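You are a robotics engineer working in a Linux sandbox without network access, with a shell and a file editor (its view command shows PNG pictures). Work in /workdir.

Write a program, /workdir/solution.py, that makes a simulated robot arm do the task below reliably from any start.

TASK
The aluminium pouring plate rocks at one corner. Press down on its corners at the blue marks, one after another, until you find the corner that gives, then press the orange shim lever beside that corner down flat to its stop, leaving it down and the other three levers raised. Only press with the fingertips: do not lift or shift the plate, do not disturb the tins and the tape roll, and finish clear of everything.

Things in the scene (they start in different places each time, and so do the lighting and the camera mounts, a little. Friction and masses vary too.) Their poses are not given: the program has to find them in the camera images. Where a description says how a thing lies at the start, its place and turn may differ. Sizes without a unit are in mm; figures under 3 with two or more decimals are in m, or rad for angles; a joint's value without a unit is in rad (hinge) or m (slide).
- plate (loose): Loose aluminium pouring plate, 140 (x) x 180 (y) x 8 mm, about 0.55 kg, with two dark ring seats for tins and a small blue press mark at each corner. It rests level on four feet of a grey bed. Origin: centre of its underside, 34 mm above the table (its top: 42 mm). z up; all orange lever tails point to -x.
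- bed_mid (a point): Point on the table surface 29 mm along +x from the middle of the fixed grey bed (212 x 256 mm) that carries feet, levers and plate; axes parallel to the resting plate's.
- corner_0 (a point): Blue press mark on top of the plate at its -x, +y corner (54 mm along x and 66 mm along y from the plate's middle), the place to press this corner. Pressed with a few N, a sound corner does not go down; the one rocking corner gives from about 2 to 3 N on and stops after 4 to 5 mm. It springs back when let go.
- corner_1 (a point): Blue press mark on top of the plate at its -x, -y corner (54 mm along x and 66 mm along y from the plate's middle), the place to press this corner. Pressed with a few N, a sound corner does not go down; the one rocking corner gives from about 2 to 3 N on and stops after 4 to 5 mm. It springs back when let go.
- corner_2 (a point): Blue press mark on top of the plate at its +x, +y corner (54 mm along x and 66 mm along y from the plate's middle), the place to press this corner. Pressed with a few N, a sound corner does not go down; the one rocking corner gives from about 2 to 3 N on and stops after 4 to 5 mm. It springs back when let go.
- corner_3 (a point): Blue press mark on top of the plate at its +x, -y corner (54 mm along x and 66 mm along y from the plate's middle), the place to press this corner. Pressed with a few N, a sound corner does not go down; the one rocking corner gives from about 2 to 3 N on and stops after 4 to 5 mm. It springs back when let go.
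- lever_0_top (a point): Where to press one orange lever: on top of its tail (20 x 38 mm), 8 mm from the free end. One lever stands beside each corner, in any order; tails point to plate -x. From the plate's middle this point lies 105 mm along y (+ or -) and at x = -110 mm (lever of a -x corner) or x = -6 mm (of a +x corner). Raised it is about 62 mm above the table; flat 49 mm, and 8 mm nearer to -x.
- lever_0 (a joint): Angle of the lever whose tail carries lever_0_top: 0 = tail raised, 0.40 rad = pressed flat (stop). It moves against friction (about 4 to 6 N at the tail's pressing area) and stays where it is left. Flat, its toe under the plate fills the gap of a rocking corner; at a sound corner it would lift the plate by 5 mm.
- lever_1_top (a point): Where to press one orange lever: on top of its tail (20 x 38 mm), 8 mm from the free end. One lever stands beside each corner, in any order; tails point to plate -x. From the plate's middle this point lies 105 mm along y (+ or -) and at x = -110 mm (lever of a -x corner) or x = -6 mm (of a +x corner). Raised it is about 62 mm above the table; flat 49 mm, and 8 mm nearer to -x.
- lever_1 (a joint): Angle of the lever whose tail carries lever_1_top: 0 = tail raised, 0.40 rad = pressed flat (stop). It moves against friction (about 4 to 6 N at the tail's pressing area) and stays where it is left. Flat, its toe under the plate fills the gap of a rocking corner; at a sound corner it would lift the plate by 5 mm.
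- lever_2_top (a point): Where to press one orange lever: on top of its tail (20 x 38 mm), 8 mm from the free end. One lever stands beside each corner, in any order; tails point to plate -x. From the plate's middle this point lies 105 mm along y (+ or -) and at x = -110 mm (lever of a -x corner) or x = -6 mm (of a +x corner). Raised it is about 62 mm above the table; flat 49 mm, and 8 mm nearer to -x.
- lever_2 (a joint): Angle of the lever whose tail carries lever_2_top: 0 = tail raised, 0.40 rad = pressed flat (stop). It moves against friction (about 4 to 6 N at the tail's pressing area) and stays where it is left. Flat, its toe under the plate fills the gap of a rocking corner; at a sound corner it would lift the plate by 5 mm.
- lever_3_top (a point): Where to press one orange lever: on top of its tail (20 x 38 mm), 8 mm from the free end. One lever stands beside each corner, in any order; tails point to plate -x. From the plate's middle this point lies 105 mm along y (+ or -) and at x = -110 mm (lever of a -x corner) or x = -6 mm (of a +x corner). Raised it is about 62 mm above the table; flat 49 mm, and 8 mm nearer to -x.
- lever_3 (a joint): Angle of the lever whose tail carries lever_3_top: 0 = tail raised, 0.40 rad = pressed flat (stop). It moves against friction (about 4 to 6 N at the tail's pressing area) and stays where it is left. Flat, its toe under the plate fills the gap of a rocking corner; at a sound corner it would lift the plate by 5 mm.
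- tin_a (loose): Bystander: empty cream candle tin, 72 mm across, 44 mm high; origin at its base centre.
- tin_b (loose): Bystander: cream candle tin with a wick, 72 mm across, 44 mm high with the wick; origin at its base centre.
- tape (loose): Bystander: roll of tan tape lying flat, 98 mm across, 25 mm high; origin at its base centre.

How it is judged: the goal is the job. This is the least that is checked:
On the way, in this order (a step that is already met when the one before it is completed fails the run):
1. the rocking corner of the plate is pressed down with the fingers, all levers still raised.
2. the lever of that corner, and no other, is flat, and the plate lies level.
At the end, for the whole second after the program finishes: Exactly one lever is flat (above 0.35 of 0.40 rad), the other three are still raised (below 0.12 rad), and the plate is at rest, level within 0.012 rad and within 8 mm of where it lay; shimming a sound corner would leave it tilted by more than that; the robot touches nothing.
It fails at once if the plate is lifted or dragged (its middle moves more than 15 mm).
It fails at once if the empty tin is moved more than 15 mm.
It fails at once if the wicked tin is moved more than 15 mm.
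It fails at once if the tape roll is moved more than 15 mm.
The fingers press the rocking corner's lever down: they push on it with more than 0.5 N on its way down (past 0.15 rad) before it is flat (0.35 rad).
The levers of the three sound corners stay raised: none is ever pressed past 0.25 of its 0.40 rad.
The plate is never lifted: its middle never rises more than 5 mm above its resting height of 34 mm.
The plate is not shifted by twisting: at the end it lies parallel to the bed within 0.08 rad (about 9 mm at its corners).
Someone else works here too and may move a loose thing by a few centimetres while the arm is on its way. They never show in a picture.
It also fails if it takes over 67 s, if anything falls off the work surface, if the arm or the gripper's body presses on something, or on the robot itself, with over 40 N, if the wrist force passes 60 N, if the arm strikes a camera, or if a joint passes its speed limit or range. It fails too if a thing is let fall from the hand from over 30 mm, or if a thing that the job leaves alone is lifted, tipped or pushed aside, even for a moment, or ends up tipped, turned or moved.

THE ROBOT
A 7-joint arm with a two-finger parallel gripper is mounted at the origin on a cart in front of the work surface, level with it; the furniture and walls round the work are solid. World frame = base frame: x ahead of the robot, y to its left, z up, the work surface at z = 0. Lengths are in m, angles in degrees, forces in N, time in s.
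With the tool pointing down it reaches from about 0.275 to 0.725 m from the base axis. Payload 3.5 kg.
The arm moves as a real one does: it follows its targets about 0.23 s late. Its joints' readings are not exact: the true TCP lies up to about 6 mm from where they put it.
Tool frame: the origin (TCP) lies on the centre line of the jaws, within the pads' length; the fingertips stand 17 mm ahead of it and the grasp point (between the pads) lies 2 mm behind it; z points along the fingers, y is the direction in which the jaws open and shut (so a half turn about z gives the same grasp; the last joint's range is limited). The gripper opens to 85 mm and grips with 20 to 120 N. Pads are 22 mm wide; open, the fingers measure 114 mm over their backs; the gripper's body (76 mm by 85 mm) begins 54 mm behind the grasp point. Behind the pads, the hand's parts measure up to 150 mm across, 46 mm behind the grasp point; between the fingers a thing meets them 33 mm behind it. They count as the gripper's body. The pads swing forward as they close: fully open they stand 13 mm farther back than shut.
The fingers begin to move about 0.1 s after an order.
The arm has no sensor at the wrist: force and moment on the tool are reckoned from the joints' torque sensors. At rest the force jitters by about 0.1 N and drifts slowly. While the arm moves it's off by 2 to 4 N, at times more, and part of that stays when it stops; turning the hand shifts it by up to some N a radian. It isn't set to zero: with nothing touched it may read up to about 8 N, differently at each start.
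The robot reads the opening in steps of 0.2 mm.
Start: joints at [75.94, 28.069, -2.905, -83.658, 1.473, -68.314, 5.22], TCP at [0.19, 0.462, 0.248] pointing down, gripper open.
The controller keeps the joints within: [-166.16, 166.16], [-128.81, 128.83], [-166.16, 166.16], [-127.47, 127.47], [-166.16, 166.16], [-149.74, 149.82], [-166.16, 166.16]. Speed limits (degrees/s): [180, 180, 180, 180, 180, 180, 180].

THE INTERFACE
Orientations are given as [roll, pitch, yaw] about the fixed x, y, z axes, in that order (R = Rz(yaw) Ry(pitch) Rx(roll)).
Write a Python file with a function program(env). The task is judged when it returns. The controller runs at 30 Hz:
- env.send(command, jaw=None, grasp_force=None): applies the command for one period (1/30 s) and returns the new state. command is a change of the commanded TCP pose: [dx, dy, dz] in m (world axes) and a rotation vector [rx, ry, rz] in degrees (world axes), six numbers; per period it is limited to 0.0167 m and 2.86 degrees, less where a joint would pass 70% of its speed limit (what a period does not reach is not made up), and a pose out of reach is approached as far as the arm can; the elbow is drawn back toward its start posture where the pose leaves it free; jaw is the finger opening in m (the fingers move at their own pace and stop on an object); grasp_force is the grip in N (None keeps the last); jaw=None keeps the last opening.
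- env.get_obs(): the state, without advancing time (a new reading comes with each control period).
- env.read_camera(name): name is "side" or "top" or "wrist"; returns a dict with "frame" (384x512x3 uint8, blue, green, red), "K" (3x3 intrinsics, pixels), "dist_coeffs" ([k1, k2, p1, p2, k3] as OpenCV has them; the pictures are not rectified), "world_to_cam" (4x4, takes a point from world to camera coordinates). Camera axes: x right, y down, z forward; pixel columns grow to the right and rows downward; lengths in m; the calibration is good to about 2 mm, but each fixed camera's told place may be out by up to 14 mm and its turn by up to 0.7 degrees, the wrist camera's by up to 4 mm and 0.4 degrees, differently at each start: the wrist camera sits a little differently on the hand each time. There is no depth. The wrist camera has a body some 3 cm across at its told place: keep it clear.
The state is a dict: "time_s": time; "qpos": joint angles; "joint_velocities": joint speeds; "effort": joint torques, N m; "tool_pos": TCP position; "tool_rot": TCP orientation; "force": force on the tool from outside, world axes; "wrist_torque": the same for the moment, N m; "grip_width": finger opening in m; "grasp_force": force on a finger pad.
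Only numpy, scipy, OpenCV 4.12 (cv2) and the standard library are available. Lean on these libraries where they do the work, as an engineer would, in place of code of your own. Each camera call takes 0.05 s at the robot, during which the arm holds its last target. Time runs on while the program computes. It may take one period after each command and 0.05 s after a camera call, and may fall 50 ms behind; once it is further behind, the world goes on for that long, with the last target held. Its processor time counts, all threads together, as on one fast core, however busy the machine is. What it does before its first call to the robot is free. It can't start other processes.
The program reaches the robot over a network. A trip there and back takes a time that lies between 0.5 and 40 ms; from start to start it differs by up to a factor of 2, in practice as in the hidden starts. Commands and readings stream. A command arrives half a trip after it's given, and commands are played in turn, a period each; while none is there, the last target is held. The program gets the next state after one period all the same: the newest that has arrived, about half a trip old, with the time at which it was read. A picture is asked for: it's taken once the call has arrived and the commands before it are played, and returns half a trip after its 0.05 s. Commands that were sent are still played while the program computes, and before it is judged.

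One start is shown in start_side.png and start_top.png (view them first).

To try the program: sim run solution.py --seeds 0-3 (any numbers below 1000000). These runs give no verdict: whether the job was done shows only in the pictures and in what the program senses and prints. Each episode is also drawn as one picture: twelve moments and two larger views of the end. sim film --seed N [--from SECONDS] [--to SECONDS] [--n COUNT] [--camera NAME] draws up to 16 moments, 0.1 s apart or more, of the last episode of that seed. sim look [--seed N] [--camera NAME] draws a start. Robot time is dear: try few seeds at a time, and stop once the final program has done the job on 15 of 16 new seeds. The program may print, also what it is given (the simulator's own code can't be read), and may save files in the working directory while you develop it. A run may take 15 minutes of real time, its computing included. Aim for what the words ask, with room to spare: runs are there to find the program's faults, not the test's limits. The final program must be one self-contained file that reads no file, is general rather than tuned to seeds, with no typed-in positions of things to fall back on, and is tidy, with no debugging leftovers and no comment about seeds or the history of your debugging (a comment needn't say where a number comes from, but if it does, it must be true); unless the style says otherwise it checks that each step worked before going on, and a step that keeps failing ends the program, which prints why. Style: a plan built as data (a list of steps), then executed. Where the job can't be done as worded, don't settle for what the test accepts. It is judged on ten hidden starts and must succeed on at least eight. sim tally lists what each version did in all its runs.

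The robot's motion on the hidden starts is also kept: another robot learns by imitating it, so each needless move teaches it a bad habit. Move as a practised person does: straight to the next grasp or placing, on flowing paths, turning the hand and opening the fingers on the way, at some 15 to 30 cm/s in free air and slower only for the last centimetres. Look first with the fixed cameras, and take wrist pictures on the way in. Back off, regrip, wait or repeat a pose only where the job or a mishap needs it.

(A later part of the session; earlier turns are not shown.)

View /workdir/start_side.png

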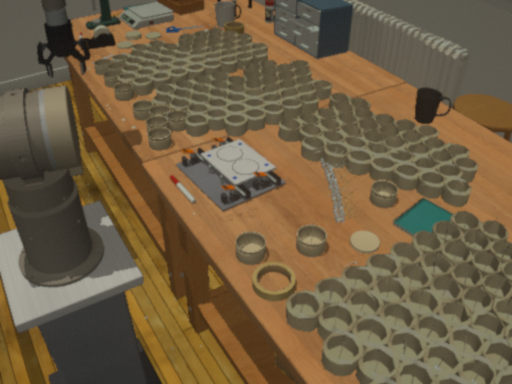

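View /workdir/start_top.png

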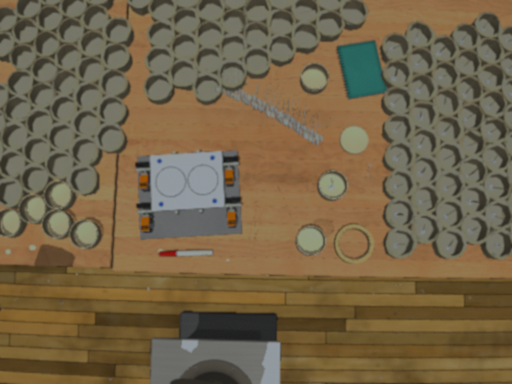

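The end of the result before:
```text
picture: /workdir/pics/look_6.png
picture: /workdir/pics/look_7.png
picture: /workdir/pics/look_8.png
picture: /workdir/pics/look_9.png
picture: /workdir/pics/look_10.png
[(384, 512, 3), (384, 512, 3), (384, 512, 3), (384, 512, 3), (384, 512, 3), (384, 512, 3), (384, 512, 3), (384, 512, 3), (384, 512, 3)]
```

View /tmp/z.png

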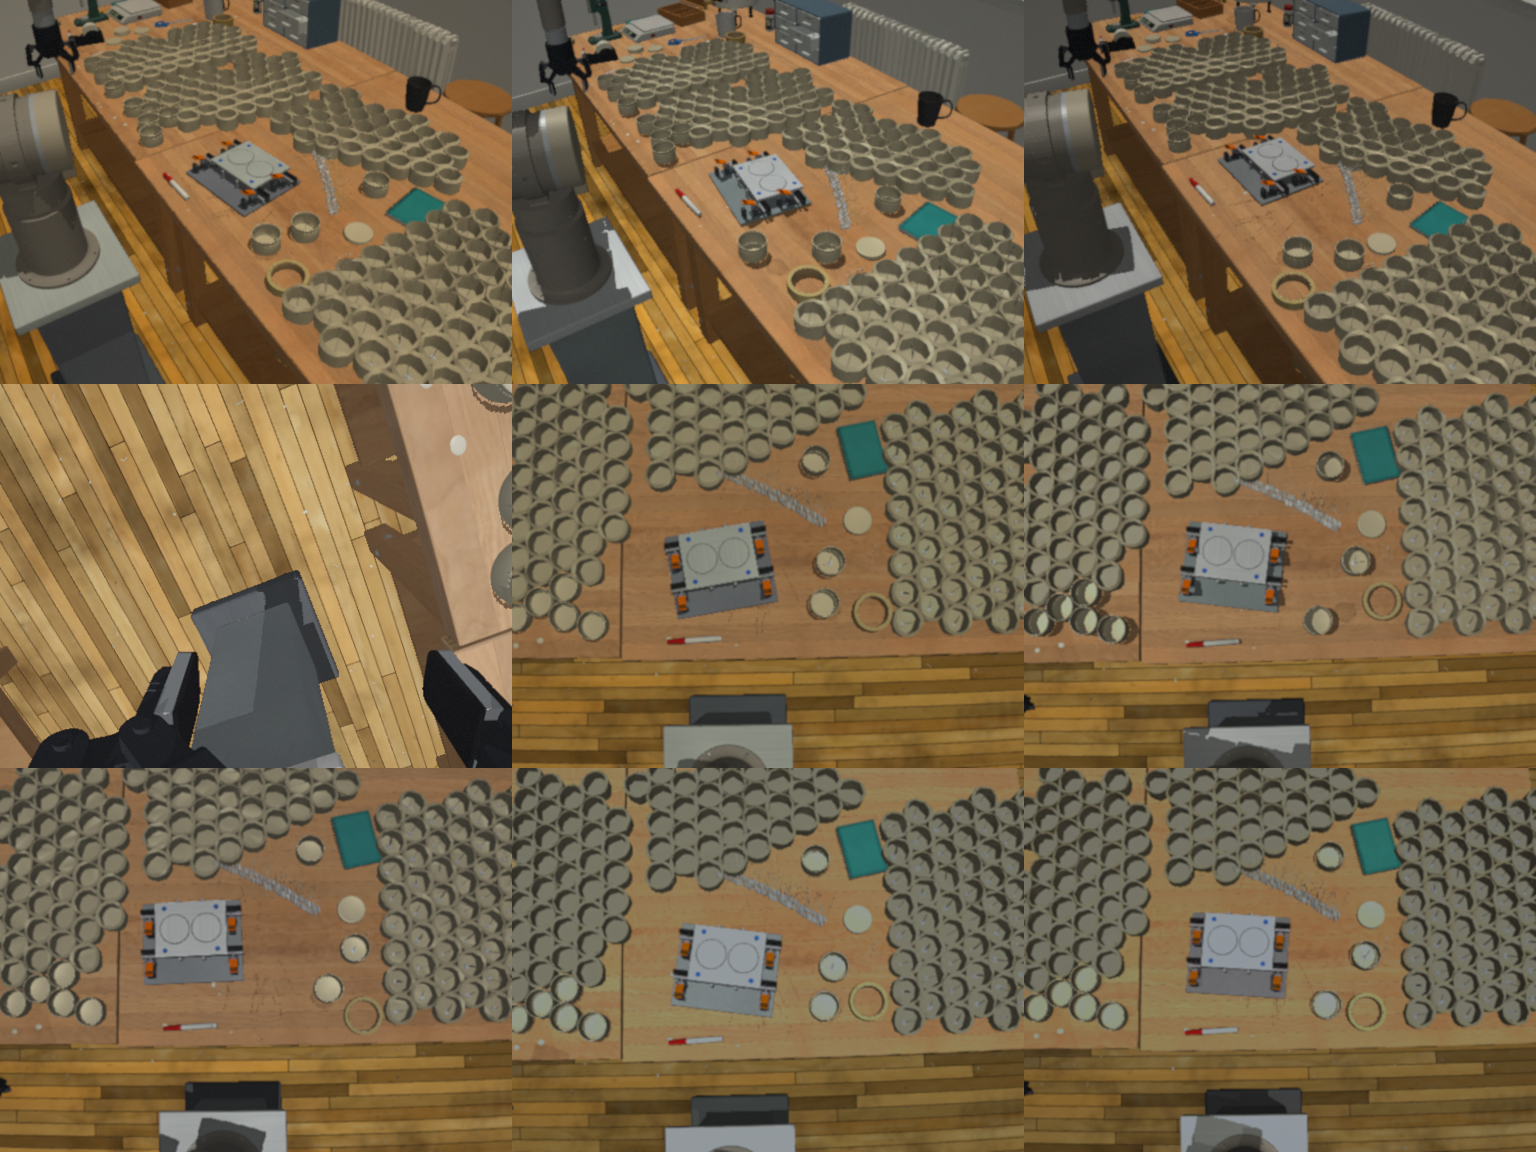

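```bash
cd /workdir; mkdir -p dev; cat > dev/p0.py <<'E'
import numpy as np, pickle
np.set_printoptions(precision=4,suppress=True)
def program(env):
    o=env.get_obs(); print(o)
    d={n:env.read_camera(n) for n in ("top","side","wrist")}
    for n,c in d.items():
        print(n,c.keys(),c["K"],c["dist_coeffs"],np.linalg.inv(c["world_to_cam"]),sep="\n")
    print(env.get_obs())
    pickle.dump((o,d),open("dev/s0.pkl","wb"))
E
sim run dev/p0.py --seeds 0; ls dev
```

```text
seed 0: ran (1.48 s)
  peaks (forces smoothed over 0.04 s; joint_speed as a share of its limit): {'wrist_N': 0.06, 'joint_speed': 0.0}
  printed:
    {'time_s': 0.0, 'qpos': array([ 75.9406,  28.0719,  -2.805 , -83.6631,   1.5303, -68.3129,
             5.2198]), 'joint_velocities': array([-0.0558, -0.0839, -0.0677,  0.0216,  0.0957,  0.2355,  0.0188]), 'effort': array([  0.5918, -77.6885,  -7.4548,  27.0359,  -1.5998,  -1.4454,
            -0.2075]), 'tool_pos': array([0.1894, 0.4628, 0.248 ]), 'tool_rot': array([-179.8993,    0.0227,   67.6799]), 'force': array([ 2.7012,  3.5752, -5.8853]), 'wrist_torque': array([ 0.4403, -0.6906, -0.2196]), 'grasp_force': 0.0, 'grip_width': 0.085324}
    top
    dict_keys(['frame', 'K', 'dist_coeffs', 'world_to_cam'])
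    [[543.3626   0.     249.7899]
     [  0.     543.3626 196.6674]
     [  0.       0.       1.    ]]
    [-0.1172  0.      0.      0.      0.    ]
    [[-0.0031 -0.9894  0.1454  0.3409]
     [-1.      0.0028 -0.0019 -0.0649]
     [ 0.0014 -0.1454 -0.9894  1.3704]
     [ 0.      0.      0.      1.    ]]
    side
    dict_keys(['frame', 'K', 'dist_coeffs', 'world_to_cam'])
    [[507.3259   0.     254.6768]
     [  0.     507.3259 188.194 ]
     [  0.       0.       1.    ]]
    [-0.1543  0.      0.      0.      0.    ]
    [[ 0.8309 -0.3552  0.4283 -0.055 ]
     [-0.5558 -0.4942  0.6684 -0.9686]
     [-0.0257 -0.7935 -0.6081  0.8592]
     [ 0.      0.      0.      1.    ]]
    wrist
    dict_keys(['frame', 'K', 'dist_coeffs', 'world_to_cam'])
    [[393.0525   0.     261.9471]
     [  0.     393.0525 187.4654]
     [  0.       0.       1.    ]]
    [-0.058  0.     0.     0.     0.   ]
    [[ 0.9251 -0.3608 -0.1182  0.203 ]
     [-0.3797 -0.8799 -0.2858  0.542 ]
     [-0.0009  0.3093 -0.951   0.3744]
     [ 0.      0.      0.      1.    ]]
    {'time_s': 0.1833, 'qpos': array([ 75.9415,  28.0702,  -2.8046, -83.6598,   1.5306, -68.3125,
             5.2197]), 'joint_velocities': array([-0.0338, -0.1846,  0.0308, -0.0298, -0.0069, -0.07  , -0.0674]), 'effort': array([  0.5893, -77.6261,  -7.4493,  27.018 ,  -1.6066,  -1.4198,
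            -0.2048]), 'tool_pos': array([0.1894, 0.4629, 0.248 ]), 'tool_rot': array([-179.8983,    0.0174,   67.6812]), 'force': array([ 2.6625,  3.5609, -5.7089]), 'wrist_torque': array([ 0.4388, -0.6665, -0.2047]), 'grasp_force': 0.0, 'grip_width': 0.085324}
1 run
p0.py
s0.pkl
```

```bash
cd /workdir; cat > dev/p1.py <<'E'
import numpy as np, pickle, cv2, itertools
from scipy.spatial.transform import Rotation as Rot
np.set_printoptions(precision=4,suppress=True)
M=np.array([[-.054,.066],[-.054,-.066],[.054,.066],[.054,-.066]])
def dots(c):
    f=c["frame"].astype(np.float32); b=f[...,0]-np.maximum(f[...,1],f[...,2])
    n,l,st,ce=cv2.connectedComponentsWithStats((b>30).astype(np.uint8))
    return ce[1:][st[1:,4]>=3]
def back(c,uv,z):
    T=np.linalg.inv(c["world_to_cam"]); n=cv2.undistortPoints(np.array(uv,float).reshape(-1,1,2),c["K"],np.array(c["dist_coeffs"])).reshape(-1,2)
    d=np.c_[n,np.ones(len(n))]@T[:3,:3].T
    return T[:3,3]+d*((z-T[2,3])/d[:,2])[:,None]
def program(env):
    log=[];pics=[]
    o=env.get_obs(); S=dict(p=o["tool_pos"].copy(),R=Rot.from_euler("xyz",o["tool_rot"],degrees=True),o=o,tag="")
    def send(p,R=None):
        R=R or S["R"]
        o=env.send(np.r_[p-S["p"],(R*S["R"].inv()).as_rotvec(degrees=True)],jaw=0.0,grasp_force=40)
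        S.update(p=p.copy(),R=R,o=o); log.append((S["tag"],p.copy(),o)); return o
    def pic(*names):
        for n in names: pics.append((S["tag"],n,env.read_camera(n),env.get_obs()))
    def move(p,T,R=None,every=0):
        p0,R0=S["p"],S["R"]; rv=((R or R0)*R0.inv()).as_rotvec(); N=int(T*30)
        for i in range(1,N+1):
            s=i/N; s=s*s*(3-2*s); send(p0+(p-p0)*s,Rot.from_rotvec(rv*s)*R0)
            if every and i%every==0: pic("wrist")
    def hold(n):
        for i in range(n): send(S["p"])
    Rot.__bool__ if False else None
    pic("top","side")
    P=back(pics[0][2],dots(pics[0][2]),.042); print(P)
    c=P.mean(0); P=np.array([P[np.argmin(np.linalg.norm(P[:,:2]-c[:2]-m,axis=1))] for m in M])
    ex=P[2]+P[3]-P[0]-P[1]; yaw=np.arctan2(ex[1],ex[0]); print(c,yaw)
    try:
        S["tag"]="in"
        move(np.r_[P[0,:2],.21],2.4,Rot.from_euler("xyz",[np.pi,0,yaw]),every=9); hold(15); S["tag"]="look"; pic("wrist")
        cam=pics[-1][2]; uv=dots(cam); Q=back(cam,uv,.042)
        uv=np.array([uv[np.argmin(np.linalg.norm(Q-p,axis=1))] for p in P])
        from scipy.optimize import least_squares
        def mod(x): return Rot.from_euler("z",x[3]).apply(np.c_[M,np.zeros(4)])+x[:3]
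        r=least_squares(lambda x:(back(cam,uv,x[2])-mod(x)).ravel(),np.r_[c,yaw]); print(r.x,r.fun); P=mod(r.x)
        for k,v in zip((0,1,3,2),(.004,.008,.004,.008)):
            S["tag"]=f"go{k}"
            if k==0: move(P[k]+[0,0,.017+.025],1.0,every=8)
            else: move(P[k]+[0,0,.017+.025],1.0)
            move(P[k]+[0,0,.017+.010],.5); hold(12); pic("wrist","side","top")
            S["tag"]=f"dn{k}"; F=[]
            for i in range(300):
                o=send(S["p"]-[0,0,v/30]); F.append(o["force"][2])
                if i>12 and F[-1]-np.median(F[8:13])>6: break
                if F[-1]-F[0]>12 or S["p"][2]<P[k,2]+.017-.016: break
            S["tag"]=f"hold{k}"; hold(15); pic("wrist","side","top")
            S["tag"]=f"up{k}"; move(P[k]+[0,0,.017+.025],.6)
    finally:
        pickle.dump((log,pics,P),open("dev/r1.pkl","wb"))
E
sed -i 's/R=R or S\["R"\]/R=S["R"] if R is None else R/; s/((R or R0)/((R0 if R is None else R)/; /__bool__/d' dev/p1.py
sim run dev/p1.py --seeds 0
```

```text
seed 0: ran (29.3 s, 0.09 s of it while the program computed)
  peaks (forces smoothed over 0.04 s; joint_speed as a share of its limit): {'wrist_N': 29.98, 'joint_speed': 0.23}
  printed:
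    [[ 0.6105 -0.0121  0.042 ]
     [ 0.5865 -0.1417  0.042 ]
     [ 0.5041  0.0076  0.042 ]
     [ 0.4796 -0.1227  0.042 ]]
    [ 0.5452 -0.0672  0.042 ] -0.17937973553490813
    [ 0.5385 -0.0694  0.0451 -0.1788] [-0.0002 -0.0001 -0.      0.0001  0.0002 -0.      0.0001 -0.     -0.
      0.     -0.0001 -0.    ]
seed 0 drawn, picture: /workdir/pics/film_2_0.png
1 run
```

```bash
cd /workdir; python3 -c "import matplotlib; print(matplotlib.__version__)"; cat > dev/a1.py <<'E'
import pickle,numpy as np,cv2
log,pics,P=pickle.load(open("dev/r1.pkl","rb"))
for k in (0,1,3,2):
    print("corner",k)
    L=[l for l in log if l[0] in(f"dn{k}",f"hold{k}",f"up{k}")]
    for t,p,o in L[::4 if k in(0,3) else 2]: print(t,"%.2f cmd %.2f z %.2f"%(o["time_s"],(p[2]-P[k,2]-.017)*1e3,(o["tool_pos"][2]-P[k,2]-.017)*1e3),np.round(o["force"],2),np.round((o["tool_pos"]-p)[:2]*1e3,2))
w=[p[2]["frame"] for p in pics if p[1]=="wrist"]; print(len(w))
w=w[-16:]
cv2.imwrite("/tmp/z.png",np.vstack([np.hstack(w[i:i+4]) for i in range(0,16,4)]))
E
python3 dev/a1.py
```

View /tmp/z.png

```text
corner 0
dn0 6.00 cmd 9.87 z 9.38 [ 9.27 -4.05 -6.15] [ 0.53 -0.6 ]
dn0 6.13 cmd 9.33 z 9.92 [ 8.89 -3.81 -6.9 ] [ 0.96 -0.6 ]
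dn0 6.27 cmd 8.80 z 9.78 [ 9.09 -3.88 -7.04] [ 1.03 -0.54]
dn0 6.40 cmd 8.27 z 9.36 [ 9.29 -3.71 -6.68] [ 1.03 -0.52]
dn0 6.53 cmd 7.73 z 8.89 [ 9.17 -3.77 -6.45] [ 1.06 -0.53]
dn0 6.67 cmd 7.20 z 8.38 [ 9.03 -3.38 -6.34] [ 1.07 -0.53]
dn0 6.80 cmd 6.67 z 7.86 [ 8.63 -3.12 -6.4 ] [ 1.07 -0.53]
dn0 6.93 cmd 6.13 z 7.33 [ 8.7  -2.88 -6.21] [ 1.08 -0.53]
dn0 7.07 cmd 5.60 z 6.80 [ 8.33 -3.08 -6.47] [ 1.08 -0.53]
dn0 7.20 cmd 5.07 z 6.27 [ 8.54 -2.58 -6.23] [ 1.08 -0.53]
dn0 7.33 cmd 4.53 z 5.74 [ 8.63 -3.09 -6.52] [ 1.09 -0.52]
dn0 7.47 cmd 4.00 z 5.25 [ 9.08 -3.52 -6.62] [ 1.11 -0.52]
dn0 7.60 cmd 3.47 z 4.77 [ 9.44 -3.08 -6.46] [ 1.14 -0.52]
dn0 7.73 cmd 2.93 z 4.32 [ 9.61 -2.71 -6.63] [ 1.18 -0.51]
dn0 7.87 cmd 2.40 z 3.88 [ 9.85 -2.79 -6.4 ] [ 1.24 -0.49]
dn0 8.00 cmd 1.87 z 3.47 [ 9.72 -2.85 -6.3 ] [ 1.31 -0.48]
dn0 8.13 cmd 1.33 z 3.07 [ 9.98 -2.72 -6.35] [ 1.38 -0.47]
dn0 8.27 cmd 0.80 z 2.69 [ 9.57 -2.87 -6.03] [ 1.47 -0.45]
dn0 8.40 cmd 0.27 z 1.92 [ 9.15 -3.07 -5.75] [ 1.34 -0.47]
dn0 8.53 cmd -0.27 z 1.08 [ 9.66 -2.99 -5.69] [ 1.15 -0.5 ]
dn0 8.67 cmd -0.80 z 0.46 [ 9.2  -3.26 -5.72] [ 1.12 -0.52]
dn0 8.80 cmd -1.33 z -0.10 [ 9.51 -3.23 -5.72] [ 1.1  -0.52]
dn0 8.93 cmd -1.87 z -0.65 [ 9.21 -3.19 -5.63] [ 1.09 -0.52]
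dn0 9.07 cmd -2.40 z -1.19 [ 8.74 -3.86 -5.59] [ 1.09 -0.52]
dn0 9.20 cmd -2.93 z -1.72 [ 8.68 -3.62 -3.65] [ 1.09 -0.52]
hold0 9.33 cmd -3.20 z -1.83 [ 6.52 -2.45  3.48] [ 1.11 -0.53]
hold0 9.47 cmd -3.20 z -1.90 [ 5.21 -1.9   8.76] [ 1.11 -0.54]
hold0 9.60 cmd -3.20 z -1.96 [ 4.48 -1.52 11.91] [ 1.12 -0.55]
hold0 9.73 cmd -3.20 z -2.02 [ 4.07 -1.38 14.1 ] [ 1.1  -0.56]
up0 10.06 cmd -1.11 z -2.13 [ 3.55 -1.04 17.76] [ 1.08 -0.58]
up0 10.19 cmd 6.28 z -2.08 [ 4.15 -1.28 14.65] [ 1.08 -0.57]
up0 10.32 cmd 15.52 z -0.00 [ 9.06 -4.41 -6.2 ] [-0.34 -0.68]
up0 10.46 cmd 22.91 z 7.97 [ 8.95 -3.05 -8.03] [-0.81 -0.53]
corner 1
dn1 12.68 cmd 9.73 z 10.41 [ 8.81 -2.99 -5.75] [ 1.19 -0.49]
dn1 12.74 cmd 9.20 z 10.37 [ 8.87 -2.93 -5.65] [ 1.17 -0.48]
dn1 12.81 cmd 8.67 z 10.27 [ 9.13 -2.64 -5.64] [ 1.19 -0.48]
dn1 12.88 cmd 8.13 z 10.00 [ 8.97 -3.12 -5.53] [ 1.2  -0.49]
dn1 12.94 cmd 7.60 z 9.58 [ 9.03 -3.44 -5.5 ] [ 1.15 -0.51]
dn1 13.01 cmd 7.07 z 9.09 [ 9.44 -3.52 -5.28] [ 1.1  -0.52]
dn1 13.07 cmd 6.53 z 8.58 [ 9.6  -3.44 -5.23] [ 1.06 -0.54]
dn1 13.14 cmd 6.00 z 8.07 [ 9.42 -3.63 -5.25] [ 1.05 -0.57]
dn1 13.21 cmd 5.47 z 7.55 [ 9.32 -3.66 -5.26] [ 1.04 -0.59]
dn1 13.28 cmd 4.93 z 7.04 [ 9.05 -4.2  -5.62] [ 1.03 -0.62]
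dn1 13.34 cmd 4.40 z 6.52 [ 8.3  -4.05 -5.26] [ 1.03 -0.64]
dn1 13.41 cmd 3.87 z 6.00 [ 8.02 -3.85 -5.2 ] [ 1.02 -0.67]
dn1 13.47 cmd 3.33 z 5.46 [ 7.75 -3.75 -5.26] [ 1.05 -0.62]
dn1 13.54 cmd 2.80 z 4.88 [ 7.8  -3.24 -5.26] [ 1.1  -0.45]
dn1 13.61 cmd 2.27 z 4.35 [ 8.09 -3.73 -5.13] [ 1.12 -0.43]
dn1 13.68 cmd 1.73 z 3.83 [ 8.   -4.15 -5.44] [ 1.1  -0.46]
dn1 13.74 cmd 1.20 z 3.30 [ 8.66 -4.19 -5.57] [ 1.11 -0.44]
dn1 13.81 cmd 0.67 z 2.78 [ 8.55 -3.95 -5.39] [ 1.1  -0.47]
dn1 13.88 cmd 0.13 z 2.25 [ 8.4  -3.45 -5.14] [ 1.09 -0.47]
dn1 13.94 cmd -0.40 z 1.72 [ 7.76 -3.5  -5.33] [ 1.09 -0.48]
dn1 14.01 cmd -0.93 z 1.20 [ 8.05 -3.29 -5.19] [ 1.04 -0.65]
dn1 14.07 cmd -1.47 z 0.67 [ 7.99 -3.18 -5.37] [ 1.03 -0.69]
dn1 14.14 cmd -2.00 z 0.12 [ 7.97 -3.03 -5.36] [ 1.07 -0.6 ]
dn1 14.21 cmd -2.53 z -0.46 [ 7.95 -3.26 -5.17] [ 1.11 -0.44]
dn1 14.28 cmd -3.07 z -0.98 [ 7.75 -3.34 -5.14] [ 1.11 -0.46]
dn1 14.34 cmd -3.60 z -1.51 [ 7.74 -3.58 -5.24] [ 1.1  -0.48]
dn1 14.41 cmd -4.13 z -1.96 [ 7.5  -3.37 -2.98] [ 1.09 -0.48]
dn1 14.47 cmd -4.67 z -2.44 [ 7.43 -3.65 -2.74] [ 1.06 -0.5 ]
dn1 14.54 cmd -5.20 z -2.97 [ 6.84 -3.6  -2.51] [ 1.02 -0.52]
dn1 14.61 cmd -5.73 z -3.52 [ 7.04 -3.95 -2.43] [ 0.99 -0.54]
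dn1 14.68 cmd -6.27 z -4.07 [ 7.11 -3.49 -2.69] [ 0.96 -0.55]
dn1 14.74 cmd -6.80 z -4.61 [ 6.74 -3.67 -2.52] [ 0.94 -0.57]
dn1 14.81 cmd -7.33 z -5.16 [ 6.92 -3.16 -1.97] [ 0.91 -0.62]
dn1 14.88 cmd -7.87 z -5.72 [ 6.77 -3.94 -1.69] [ 0.9 -0.6]
hold1 14.94 cmd -8.13 z -6.02 [ 5.38 -2.66  4.88] [ 0.91 -0.64]
hold1 15.01 cmd -8.13 z -6.18 [ 3.73 -1.48 11.83] [ 0.93 -0.65]
hold1 15.07 cmd -8.13 z -6.26 [ 2.57 -0.86 16.51] [ 0.94 -0.67]
hold1 15.14 cmd -8.13 z -6.31 [ 1.68 -0.24 19.16] [ 0.94 -0.68]
hold1 15.21 cmd -8.13 z -6.34 [ 1.26 -0.21 20.75] [ 0.95 -0.68]
hold1 15.28 cmd -8.13 z -6.36 [ 1.09 -0.12 21.7 ] [ 0.95 -0.68]
hold1 15.34 cmd -8.13 z -6.36 [ 0.88 -0.09 22.22] [ 0.95 -0.68]
hold1 15.41 cmd -8.13 z -6.37 [ 0.83 -0.17 22.63] [ 0.95 -0.68]
up1 15.67 cmd -7.00 z -6.38 [ 0.77 -0.32 23.12] [ 0.95 -0.68]
up1 15.73 cmd -3.95 z -6.38 [ 0.81 -0.29 23.19] [ 0.95 -0.68]
up1 15.80 cmd 0.46 z -6.38 [ 0.8  -0.3  23.16] [ 0.95 -0.67]
up1 15.87 cmd 5.68 z -6.25 [ 4.68 -2.86 13.54] [ 0.9  -0.63]
up1 15.93 cmd 11.18 z -5.41 [10.19 -4.4  -3.91] [ 0.52 -0.34]
up1 16.00 cmd 16.41 z -2.59 [ 9.43 -4.14 -5.2 ] [-0.34  0.3 ]
up1 16.07 cmd 20.82 z 1.74 [ 8.04 -3.38 -7.85] [-1.08  0.65]
up1 16.13 cmd 23.86 z 7.53 [ 7.75 -3.25 -7.29] [-0.33  0.33]
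up1 16.20 cmd 25.00 z 13.27 [ 8.93 -4.22 -7.2 ] [ 0.59 -0.22]
corner 3
dn3 18.32 cmd 9.87 z 10.22 [ 8.73 -3.81 -6.18] [ 1.06 -0.52]
dn3 18.46 cmd 9.33 z 10.13 [ 8.78 -3.87 -5.98] [ 1.06 -0.53]
dn3 18.59 cmd 8.80 z 9.89 [ 8.85 -3.85 -5.78] [ 1.09 -0.53]
dn3 18.73 cmd 8.27 z 9.60 [ 8.41 -3.75 -6.14] [ 1.15 -0.53]
dn3 18.86 cmd 7.73 z 9.30 [ 8.58 -3.75 -6.04] [ 1.24 -0.56]
dn3 18.99 cmd 7.20 z 8.50 [ 8.99 -4.32 -6.37] [ 1.11 -0.53]
dn3 19.12 cmd 6.67 z 7.86 [ 9.35 -4.25 -6.02] [ 1.06 -0.52]
dn3 19.26 cmd 6.13 z 7.35 [ 9.31 -3.82 -6.15] [ 1.08 -0.53]
dn3 19.39 cmd 5.60 z 6.80 [ 8.85 -4.05 -6.47] [ 1.08 -0.52]
dn3 19.52 cmd 5.07 z 6.27 [ 9.25 -3.93 -6.32] [ 1.07 -0.52]
dn3 19.66 cmd 4.53 z 5.73 [ 9.3  -3.18 -5.79] [ 1.07 -0.52]
dn3 19.79 cmd 4.00 z 5.20 [ 9.27 -3.45 -5.59] [ 1.07 -0.52]
dn3 19.93 cmd 3.47 z 4.67 [ 9.39 -3.52 -5.49] [ 1.07 -0.52]
dn3 20.06 cmd 2.93 z 4.13 [ 9.4  -3.12 -5.3 ] [ 1.07 -0.52]
dn3 20.19 cmd 2.40 z 3.60 [ 9.41 -3.03 -5.28] [ 1.07 -0.52]
dn3 20.32 cmd 1.87 z 3.06 [ 9.35 -3.26 -5.44] [ 1.07 -0.52]
dn3 20.46 cmd 1.33 z 2.53 [ 9.56 -3.63 -5.69] [ 1.07 -0.52]
dn3 20.59 cmd 0.80 z 2.00 [10.03 -3.54 -5.67] [ 1.07 -0.52]
dn3 20.73 cmd 0.27 z 1.47 [10.13 -3.33 -5.71] [ 1.07 -0.52]
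dn3 20.86 cmd -0.27 z 0.93 [ 9.86 -3.67 -5.36] [ 1.07 -0.52]
dn3 20.99 cmd -0.80 z 0.40 [ 9.57 -3.51 -5.5 ] [ 1.07 -0.52]
dn3 21.12 cmd -1.33 z -0.13 [ 9.37 -3.51 -5.53] [ 1.08 -0.52]
dn3 21.26 cmd -1.87 z -0.67 [ 9.41 -3.42 -5.07] [ 1.07 -0.52]
dn3 21.39 cmd -2.40 z -1.20 [ 9.2  -3.28 -4.7 ] [ 1.07 -0.52]
dn3 21.52 cmd -2.93 z -1.46 [ 8.04 -1.83 -0.83] [ 1.09 -0.53]
hold3 21.66 cmd -3.07 z -1.54 [ 6.38 -0.69  4.44] [ 1.11 -0.54]
hold3 21.79 cmd -3.07 z -1.57 [ 5.57 -0.01  7.31] [ 1.12 -0.55]
hold3 21.93 cmd -3.07 z -1.58 [5.18 0.16 8.55] [ 1.12 -0.55]
hold3 22.06 cmd -3.07 z -1.59 [4.98 0.36 9.48] [ 1.12 -0.55]
up3 22.38 cmd 0.48 z -1.61 [ 4.82  0.58 10.55] [ 1.12 -0.55]
up3 22.51 cmd 8.64 z -1.57 [ 7.02 -0.7   6.3 ] [ 1.1  -0.54]
up3 22.64 cmd 17.72 z 0.88 [ 9.24 -3.65 -7.78] [-0.94 -0.09]
up3 22.77 cmd 24.04 z 10.45 [ 9.5  -3.24 -7.56] [-0.11 -0.46]
corner 2
dn2 24.97 cmd 9.73 z 10.44 [ 7.75 -3.41 -5.03] [ 1.15 -0.47]
dn2 25.03 cmd 9.20 z 10.39 [ 7.85 -3.49 -5.15] [ 1.14 -0.45]
dn2 25.10 cmd 8.67 z 10.30 [ 7.73 -3.53 -5.17] [ 1.16 -0.45]
dn2 25.17 cmd 8.13 z 10.03 [ 7.95 -3.4  -5.31] [ 1.18 -0.42]
dn2 25.23 cmd 7.60 z 9.60 [ 7.71 -3.62 -5.52] [ 1.13 -0.38]
dn2 25.30 cmd 7.07 z 9.09 [ 7.62 -3.4  -5.4 ] [ 1.09 -0.34]
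dn2 25.37 cmd 6.53 z 8.56 [ 7.95 -3.44 -5.42] [ 1.06 -0.3 ]
dn2 25.43 cmd 6.00 z 8.05 [ 8.34 -3.37 -5.1 ] [ 1.06 -0.28]
dn2 25.50 cmd 5.47 z 7.54 [ 8.11 -3.42 -4.93] [ 1.07 -0.25]
dn2 25.57 cmd 4.93 z 7.02 [ 8.1  -3.85 -5.02] [ 1.07 -0.22]
dn2 25.63 cmd 4.40 z 6.49 [ 8.22 -3.8  -4.83] [ 1.07 -0.19]
dn2 25.70 cmd 3.87 z 5.96 [ 8.28 -3.94 -4.39] [ 1.07 -0.16]
dn2 25.77 cmd 3.33 z 5.44 [ 8.22 -3.71 -4.01] [ 1.08 -0.13]
dn2 25.83 cmd 2.80 z 4.91 [ 8.22 -3.7  -4.11] [ 1.08 -0.11]
dn2 25.90 cmd 2.27 z 4.37 [ 8.1  -3.74 -4.45] [ 1.08 -0.08]
dn2 25.97 cmd 1.73 z 3.84 [ 8.34 -4.09 -3.9 ] [ 1.08 -0.06]
dn2 26.03 cmd 1.20 z 3.31 [ 8.49 -3.58 -3.42] [ 1.08 -0.04]
dn2 26.10 cmd 0.67 z 2.78 [ 8.58 -3.74 -3.45] [ 1.09 -0.09]
dn2 26.17 cmd 0.13 z 2.25 [ 8.51 -4.02 -3.97] [ 1.08 -0.31]
dn2 26.23 cmd -0.40 z 1.72 [ 8.32 -4.14 -4.34] [ 1.07 -0.44]
dn2 26.30 cmd -0.93 z 1.18 [ 8.34 -4.09 -4.95] [ 1.08 -0.47]
dn2 26.37 cmd -1.47 z 0.64 [ 8.12 -4.38 -4.77] [ 1.07 -0.49]
dn2 26.43 cmd -2.00 z 0.11 [ 7.79 -4.69 -4.7 ] [ 1.07 -0.5 ]
dn2 26.50 cmd -2.53 z -0.42 [ 7.61 -4.63 -4.56] [ 1.07 -0.51]
dn2 26.57 cmd -3.07 z -0.95 [ 7.72 -4.65 -4.75] [ 1.07 -0.51]
dn2 26.63 cmd -3.60 z -1.46 [ 7.14 -4.31 -0.38] [ 1.08 -0.53]
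dn2 26.70 cmd -4.13 z -1.50 [ 4.95 -3.85  2.99] [ 1.11 -0.52]
hold2 26.77 cmd -4.13 z -1.55 [ 3.3  -3.02  7.94] [ 1.12 -0.54]
hold2 26.83 cmd -4.13 z -1.61 [ 1.79 -2.57 12.65] [ 1.14 -0.54]
hold2 26.90 cmd -4.13 z -1.64 [ 0.63 -2.25 15.39] [ 1.15 -0.55]
hold2 26.97 cmd -4.13 z -1.66 [ 0.09 -1.83 16.78] [ 1.15 -0.55]
hold2 27.03 cmd -4.13 z -1.67 [-0.12 -1.74 17.6 ] [ 1.16 -0.55]
hold2 27.10 cmd -4.13 z -1.67 [-0.25 -1.58 17.82] [ 1.16 -0.55]
hold2 27.17 cmd -4.13 z -1.68 [-0.35 -1.49 18.03] [ 1.16 -0.56]
up2 27.43 cmd -3.87 z -1.68 [-0.31 -1.22 18.31] [ 1.16 -0.56]
up2 27.49 cmd -1.98 z -1.68 [-0.28 -1.19 18.38] [ 1.16 -0.56]
up2 27.56 cmd 1.36 z -1.68 [-0.35 -1.3  18.33] [ 1.16 -0.56]
up2 27.62 cmd 5.66 z -1.68 [-0.09 -1.38 18.16] [ 1.16 -0.56]
up2 27.69 cmd 10.43 z -1.54 [ 6.62 -4.14  5.08] [ 1.09 -0.51]
up2 27.76 cmd 15.21 z -1.07 [ 7.59 -5.31 -7.43] [-0.26 -0.47]
up2 27.82 cmd 19.51 z 1.75 [ 7.44 -4.57 -7.89] [-1.38 -0.55]
up2 27.89 cmd 22.84 z 6.71 [ 7.65 -2.94 -7.24] [-0.87 -0.67]
up2 27.96 cmd 24.74 z 12.32 [ 7.35 -4.37 -6.79] [ 0.33 -0.82]
20
Traceback (most recent call last):
  File "<string>", line 1, in <module>
    import matplotlib; print(matplotlib.__version__)
    ^^^^^^^^^^^^^^^^^
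ModuleNotFoundError: No module named 'matplotlib'
```

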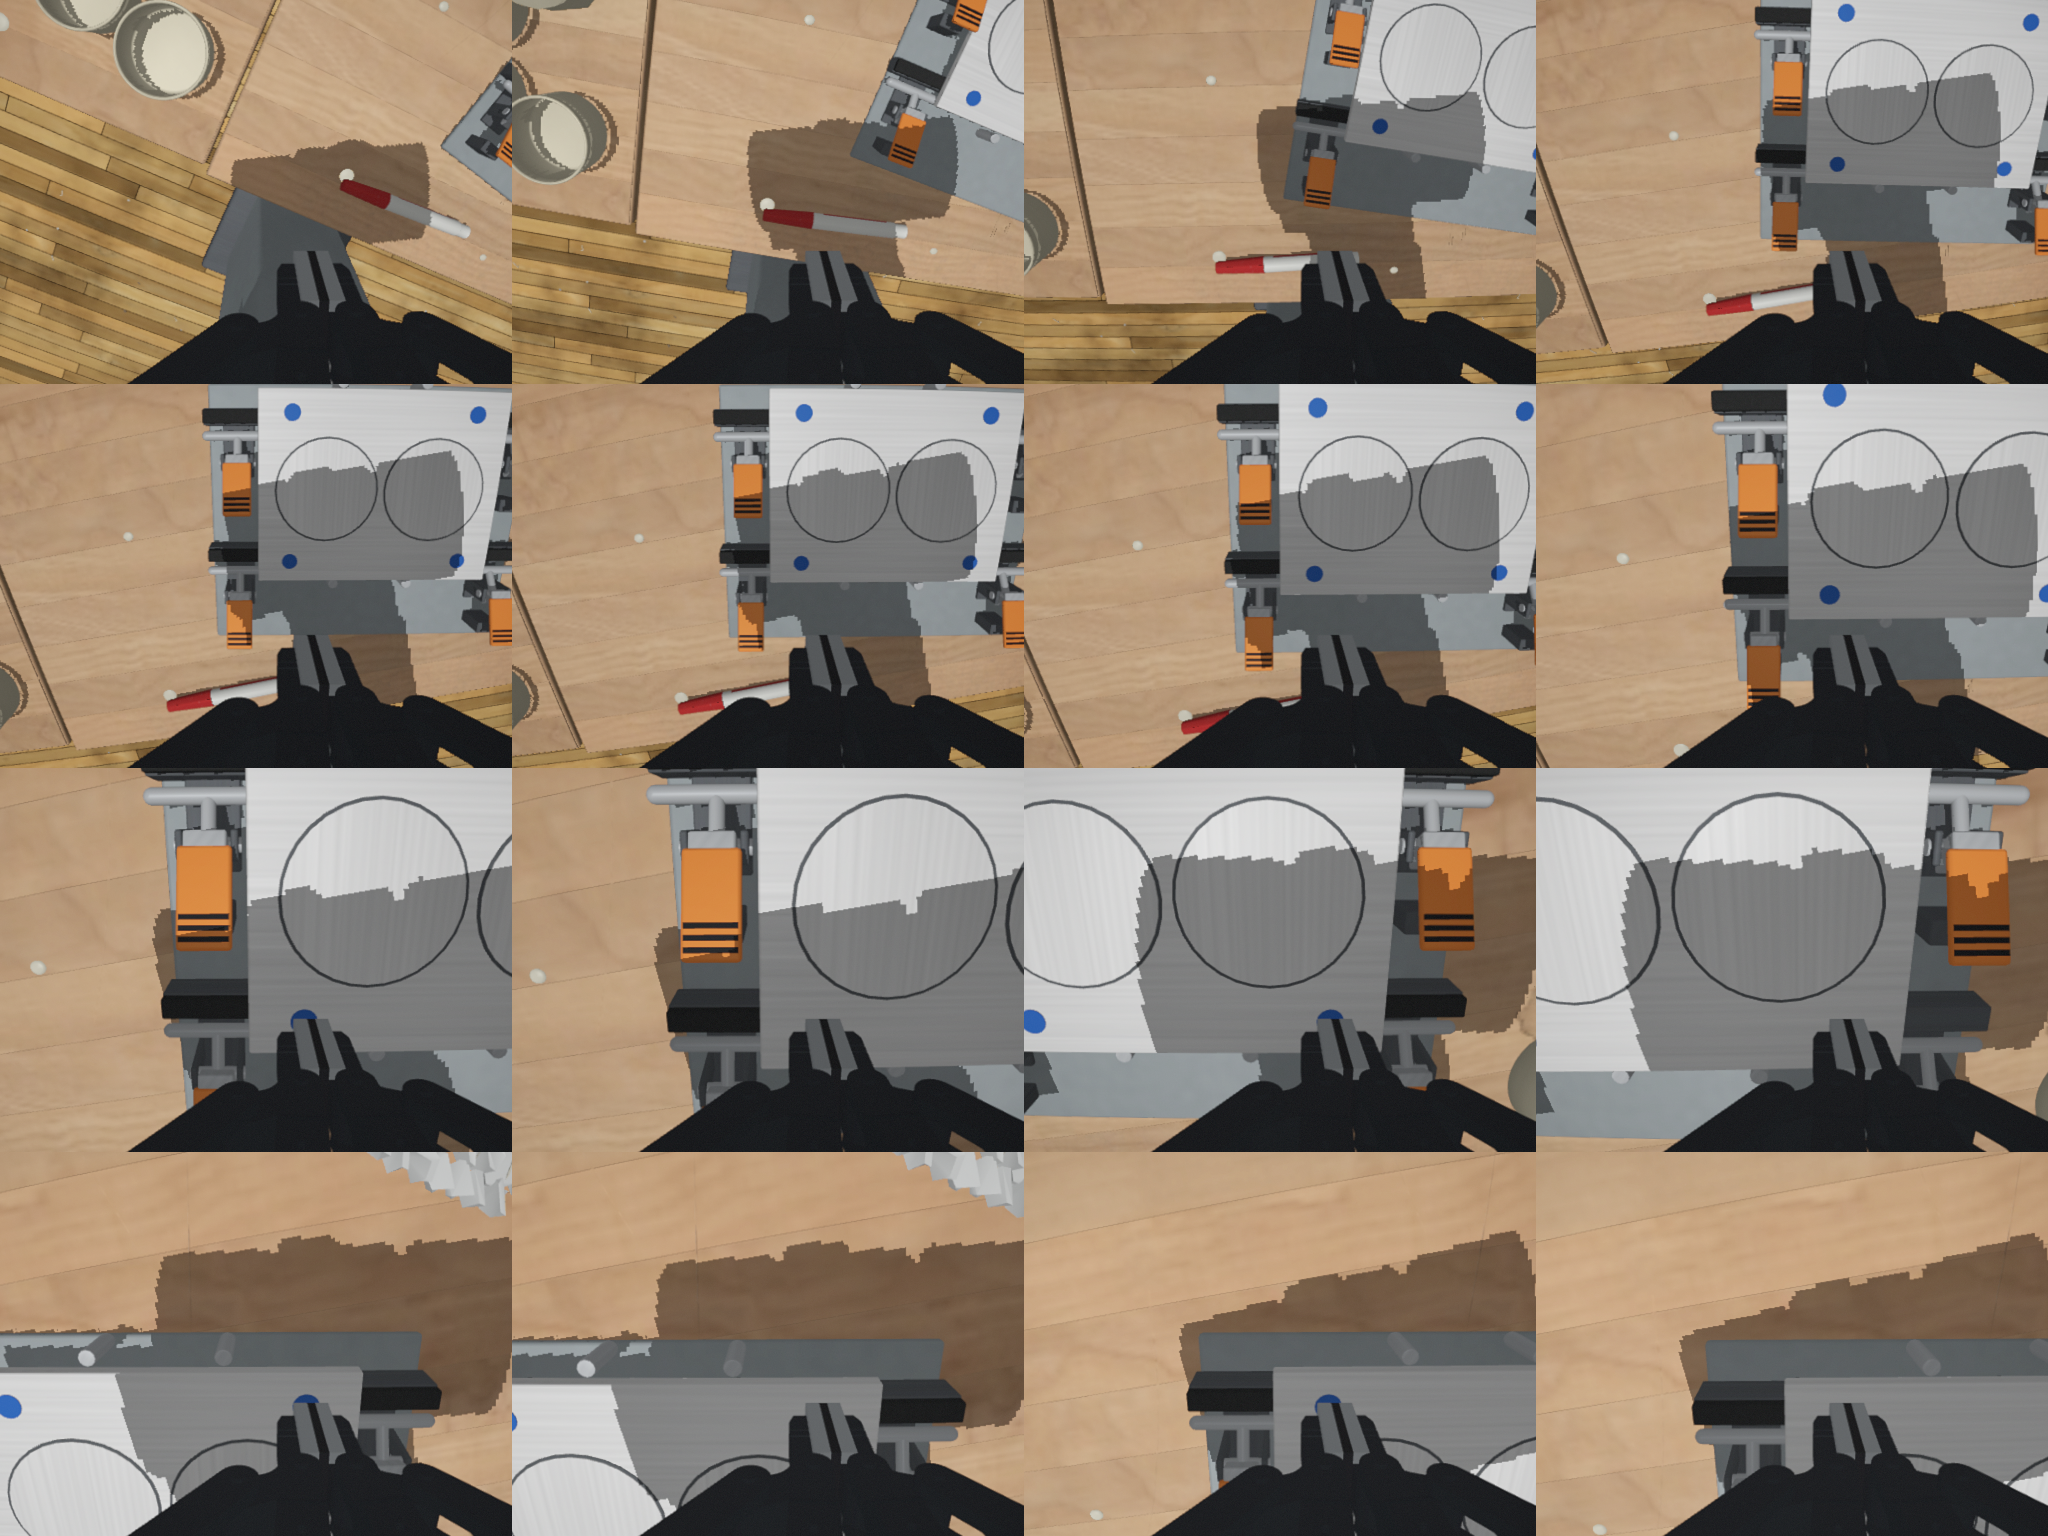

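```bash
cd /workdir; cat > dev/a2.py <<'E'
import pickle,numpy as np,cv2,sys
sys.path.insert(0,"dev")
from p1 import back
from scipy import ndimage
log,pics,P=pickle.load(open("dev/r1.pkl","rb"))
def dots(c):
    f=c["frame"].astype(np.float32); b=(f[...,0]-np.maximum(f[...,1],f[...,2]))/(f[...,0]+20)
    l,n=ndimage.label(b>.15); out=[]
    for i in range(1,n+1):
        m=l==i
        if m.sum()<3: continue
        m=ndimage.binary_dilation(m,iterations=2); w=np.clip(b-.04,0,None)*m
        out.append((*ndimage.center_of_mass(w)[::-1],b[m].max(),(l==i).sum()))
    return np.array(out)
for name in("wrist","side","top"):
  for t,n,c,o in pics:
    if n!=name: continue
    d=dots(c)
    if not len(d): continue
    Q=back(c,d[:,:2],P[0,2]); s=""
    for k in range(4):
        e=np.linalg.norm(Q-P[k],axis=1); i=e.argmin()
        s+= (f" | {np.round((Q[i]-P[k])[:2]*1e3,1)}" if n=="wrist" else f" | {np.round(d[i],2)}") if e[i]<.04 else " | --"
    print(n,t,len(d),round(o["tool_pos"][2],3),s)
w=[cv2.resize(p[2]["frame"][90:250,170:350],None,fx=3,fy=3,interpolation=cv2.INTER_CUBIC) for p in pics if p[1]=="side"]
cv2.imwrite("/tmp/z.png",np.vstack([np.hstack(w[i:i+3]) for i in range(0,9,3)]))
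E
python3 dev/a2.py
```

View /tmp/z.png

```text
wrist in 1 0.22  | [0.1 0.4] | -- | -- | --
wrist in 2 0.215  | [0.1 0. ] | [-0.4  4.7] | -- | --
wrist in 4 0.211  | [-0.1  0. ] | [0.2 0.4] | [ 0.1 -0. ] | [ 0.1 -0.1]
wrist look 4 0.21  | [-0.2  0. ] | [0.2 0.3] | [ 0.1 -0.1] | [ 0.1 -0.1]
wrist go0 4 0.206  | [-0.2  0. ] | [0.2 0.3] | [ 0.1 -0.1] | [ 0.  -0.1]
wrist go0 4 0.17  | [-0.3 -0.2] | [0.1 0.1] | [-0.  -0.3] | [-0.1 -0.3]
wrist go0 3 0.125  | [-0.5 -0.4] | [-0.2  2.5] | [-0.4 -0.6] | --
wrist go0 1 0.072  | [ 2.1 -1. ] | -- | -- | --
wrist go1 2 0.073  | [-1.4 -1.6] | [ 2.2 -2.5] | -- | --
wrist go3 2 0.073  | -- | -- | [-1.8 -1.3] | [ 2.1 -2.5]
wrist hold3 1 0.061  | -- | -- | [-3.4 -5.1] | --
wrist go2 1 0.073  | -- | -- | [ 1.9 -1.2] | --
side  6 0.248  | [228.49 179.78   0.32   6.  ] | [247.42 207.68   0.36  10.  ] | [264.25 170.05   0.32   6.  ] | [285.36 196.54   0.33   8.  ]
side go0 6 0.072  | [228.47 179.67   0.31  10.  ] | [247.41 207.66   0.36  10.  ] | [264.24 170.06   0.34   7.  ] | [285.36 196.55   0.32   8.  ]
side hold0 5 0.06  | -- | [247.41 207.83   0.37  10.  ] | [264.22 169.95   0.32   6.  ] | [285.37 196.54   0.32   8.  ]
side go1 6 0.073  | [228.47 179.77   0.32   7.  ] | [247.41 207.63   0.34  10.  ] | [264.26 170.06   0.32   7.  ] | [285.35 196.54   0.32   8.  ]
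side hold1 5 0.056  | [228.31 180.     0.35  10.  ] | -- | [263.89 168.8    0.32   8.  ] | [285.21 196.4    0.34   7.  ]
side go3 6 0.073  | [228.48 179.75   0.32   6.  ] | [247.48 207.69   0.34  10.  ] | [264.26 170.06   0.33   6.  ] | [285.32 196.42   0.33   9.  ]
side hold3 5 0.061  | [228.49 179.77   0.32   7.  ] | [247.46 207.67   0.34  10.  ] | [264.28 170.06   0.32   8.  ] | --
side go2 6 0.073  | [228.62 179.96   0.3    7.  ] | [247.41 207.68   0.35  10.  ] | [264.2  169.93   0.3    6.  ] | [285.34 196.55   0.33   8.  ]
side hold2 5 0.06  | [228.56 179.89   0.31   6.  ] | [247.47 207.54   0.36   9.  ] | -- | [285.37 196.58   0.33   8.  ]
top  4 0.248  | [219.27 209.64   0.42  14.  ] | [272.26 219.31   0.41  14.  ] | [227.41 167.16   0.4   14.  ] | [279.77 176.64   0.42  13.  ]
top go0 3 0.071  | -- | [272.25 219.31   0.42  14.  ] | [227.39 167.15   0.4   14.  ] | [279.76 176.64   0.43  13.  ]
top hold0 3 0.06  | -- | [272.22 219.34   0.43  14.  ] | [227.42 167.1    0.41  14.  ] | [279.8  176.62   0.42  13.  ]
top go3 1 0.072  | -- | [272.1  219.32   0.36  16.  ] | -- | --
top hold3 1 0.061  | -- | [272.3  219.28   0.37  13.  ] | -- | --
top go2 3 0.073  | [219.43 209.66   0.37  13.  ] | [272.26 219.29   0.42  13.  ] | -- | [279.76 176.63   0.43  13.  ]
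top hold2 3 0.06  | [219.23 209.6    0.37  14.  ] | [272.25 219.28   0.42  13.  ] | -- | [279.78 176.61   0.42  13.  ]
```

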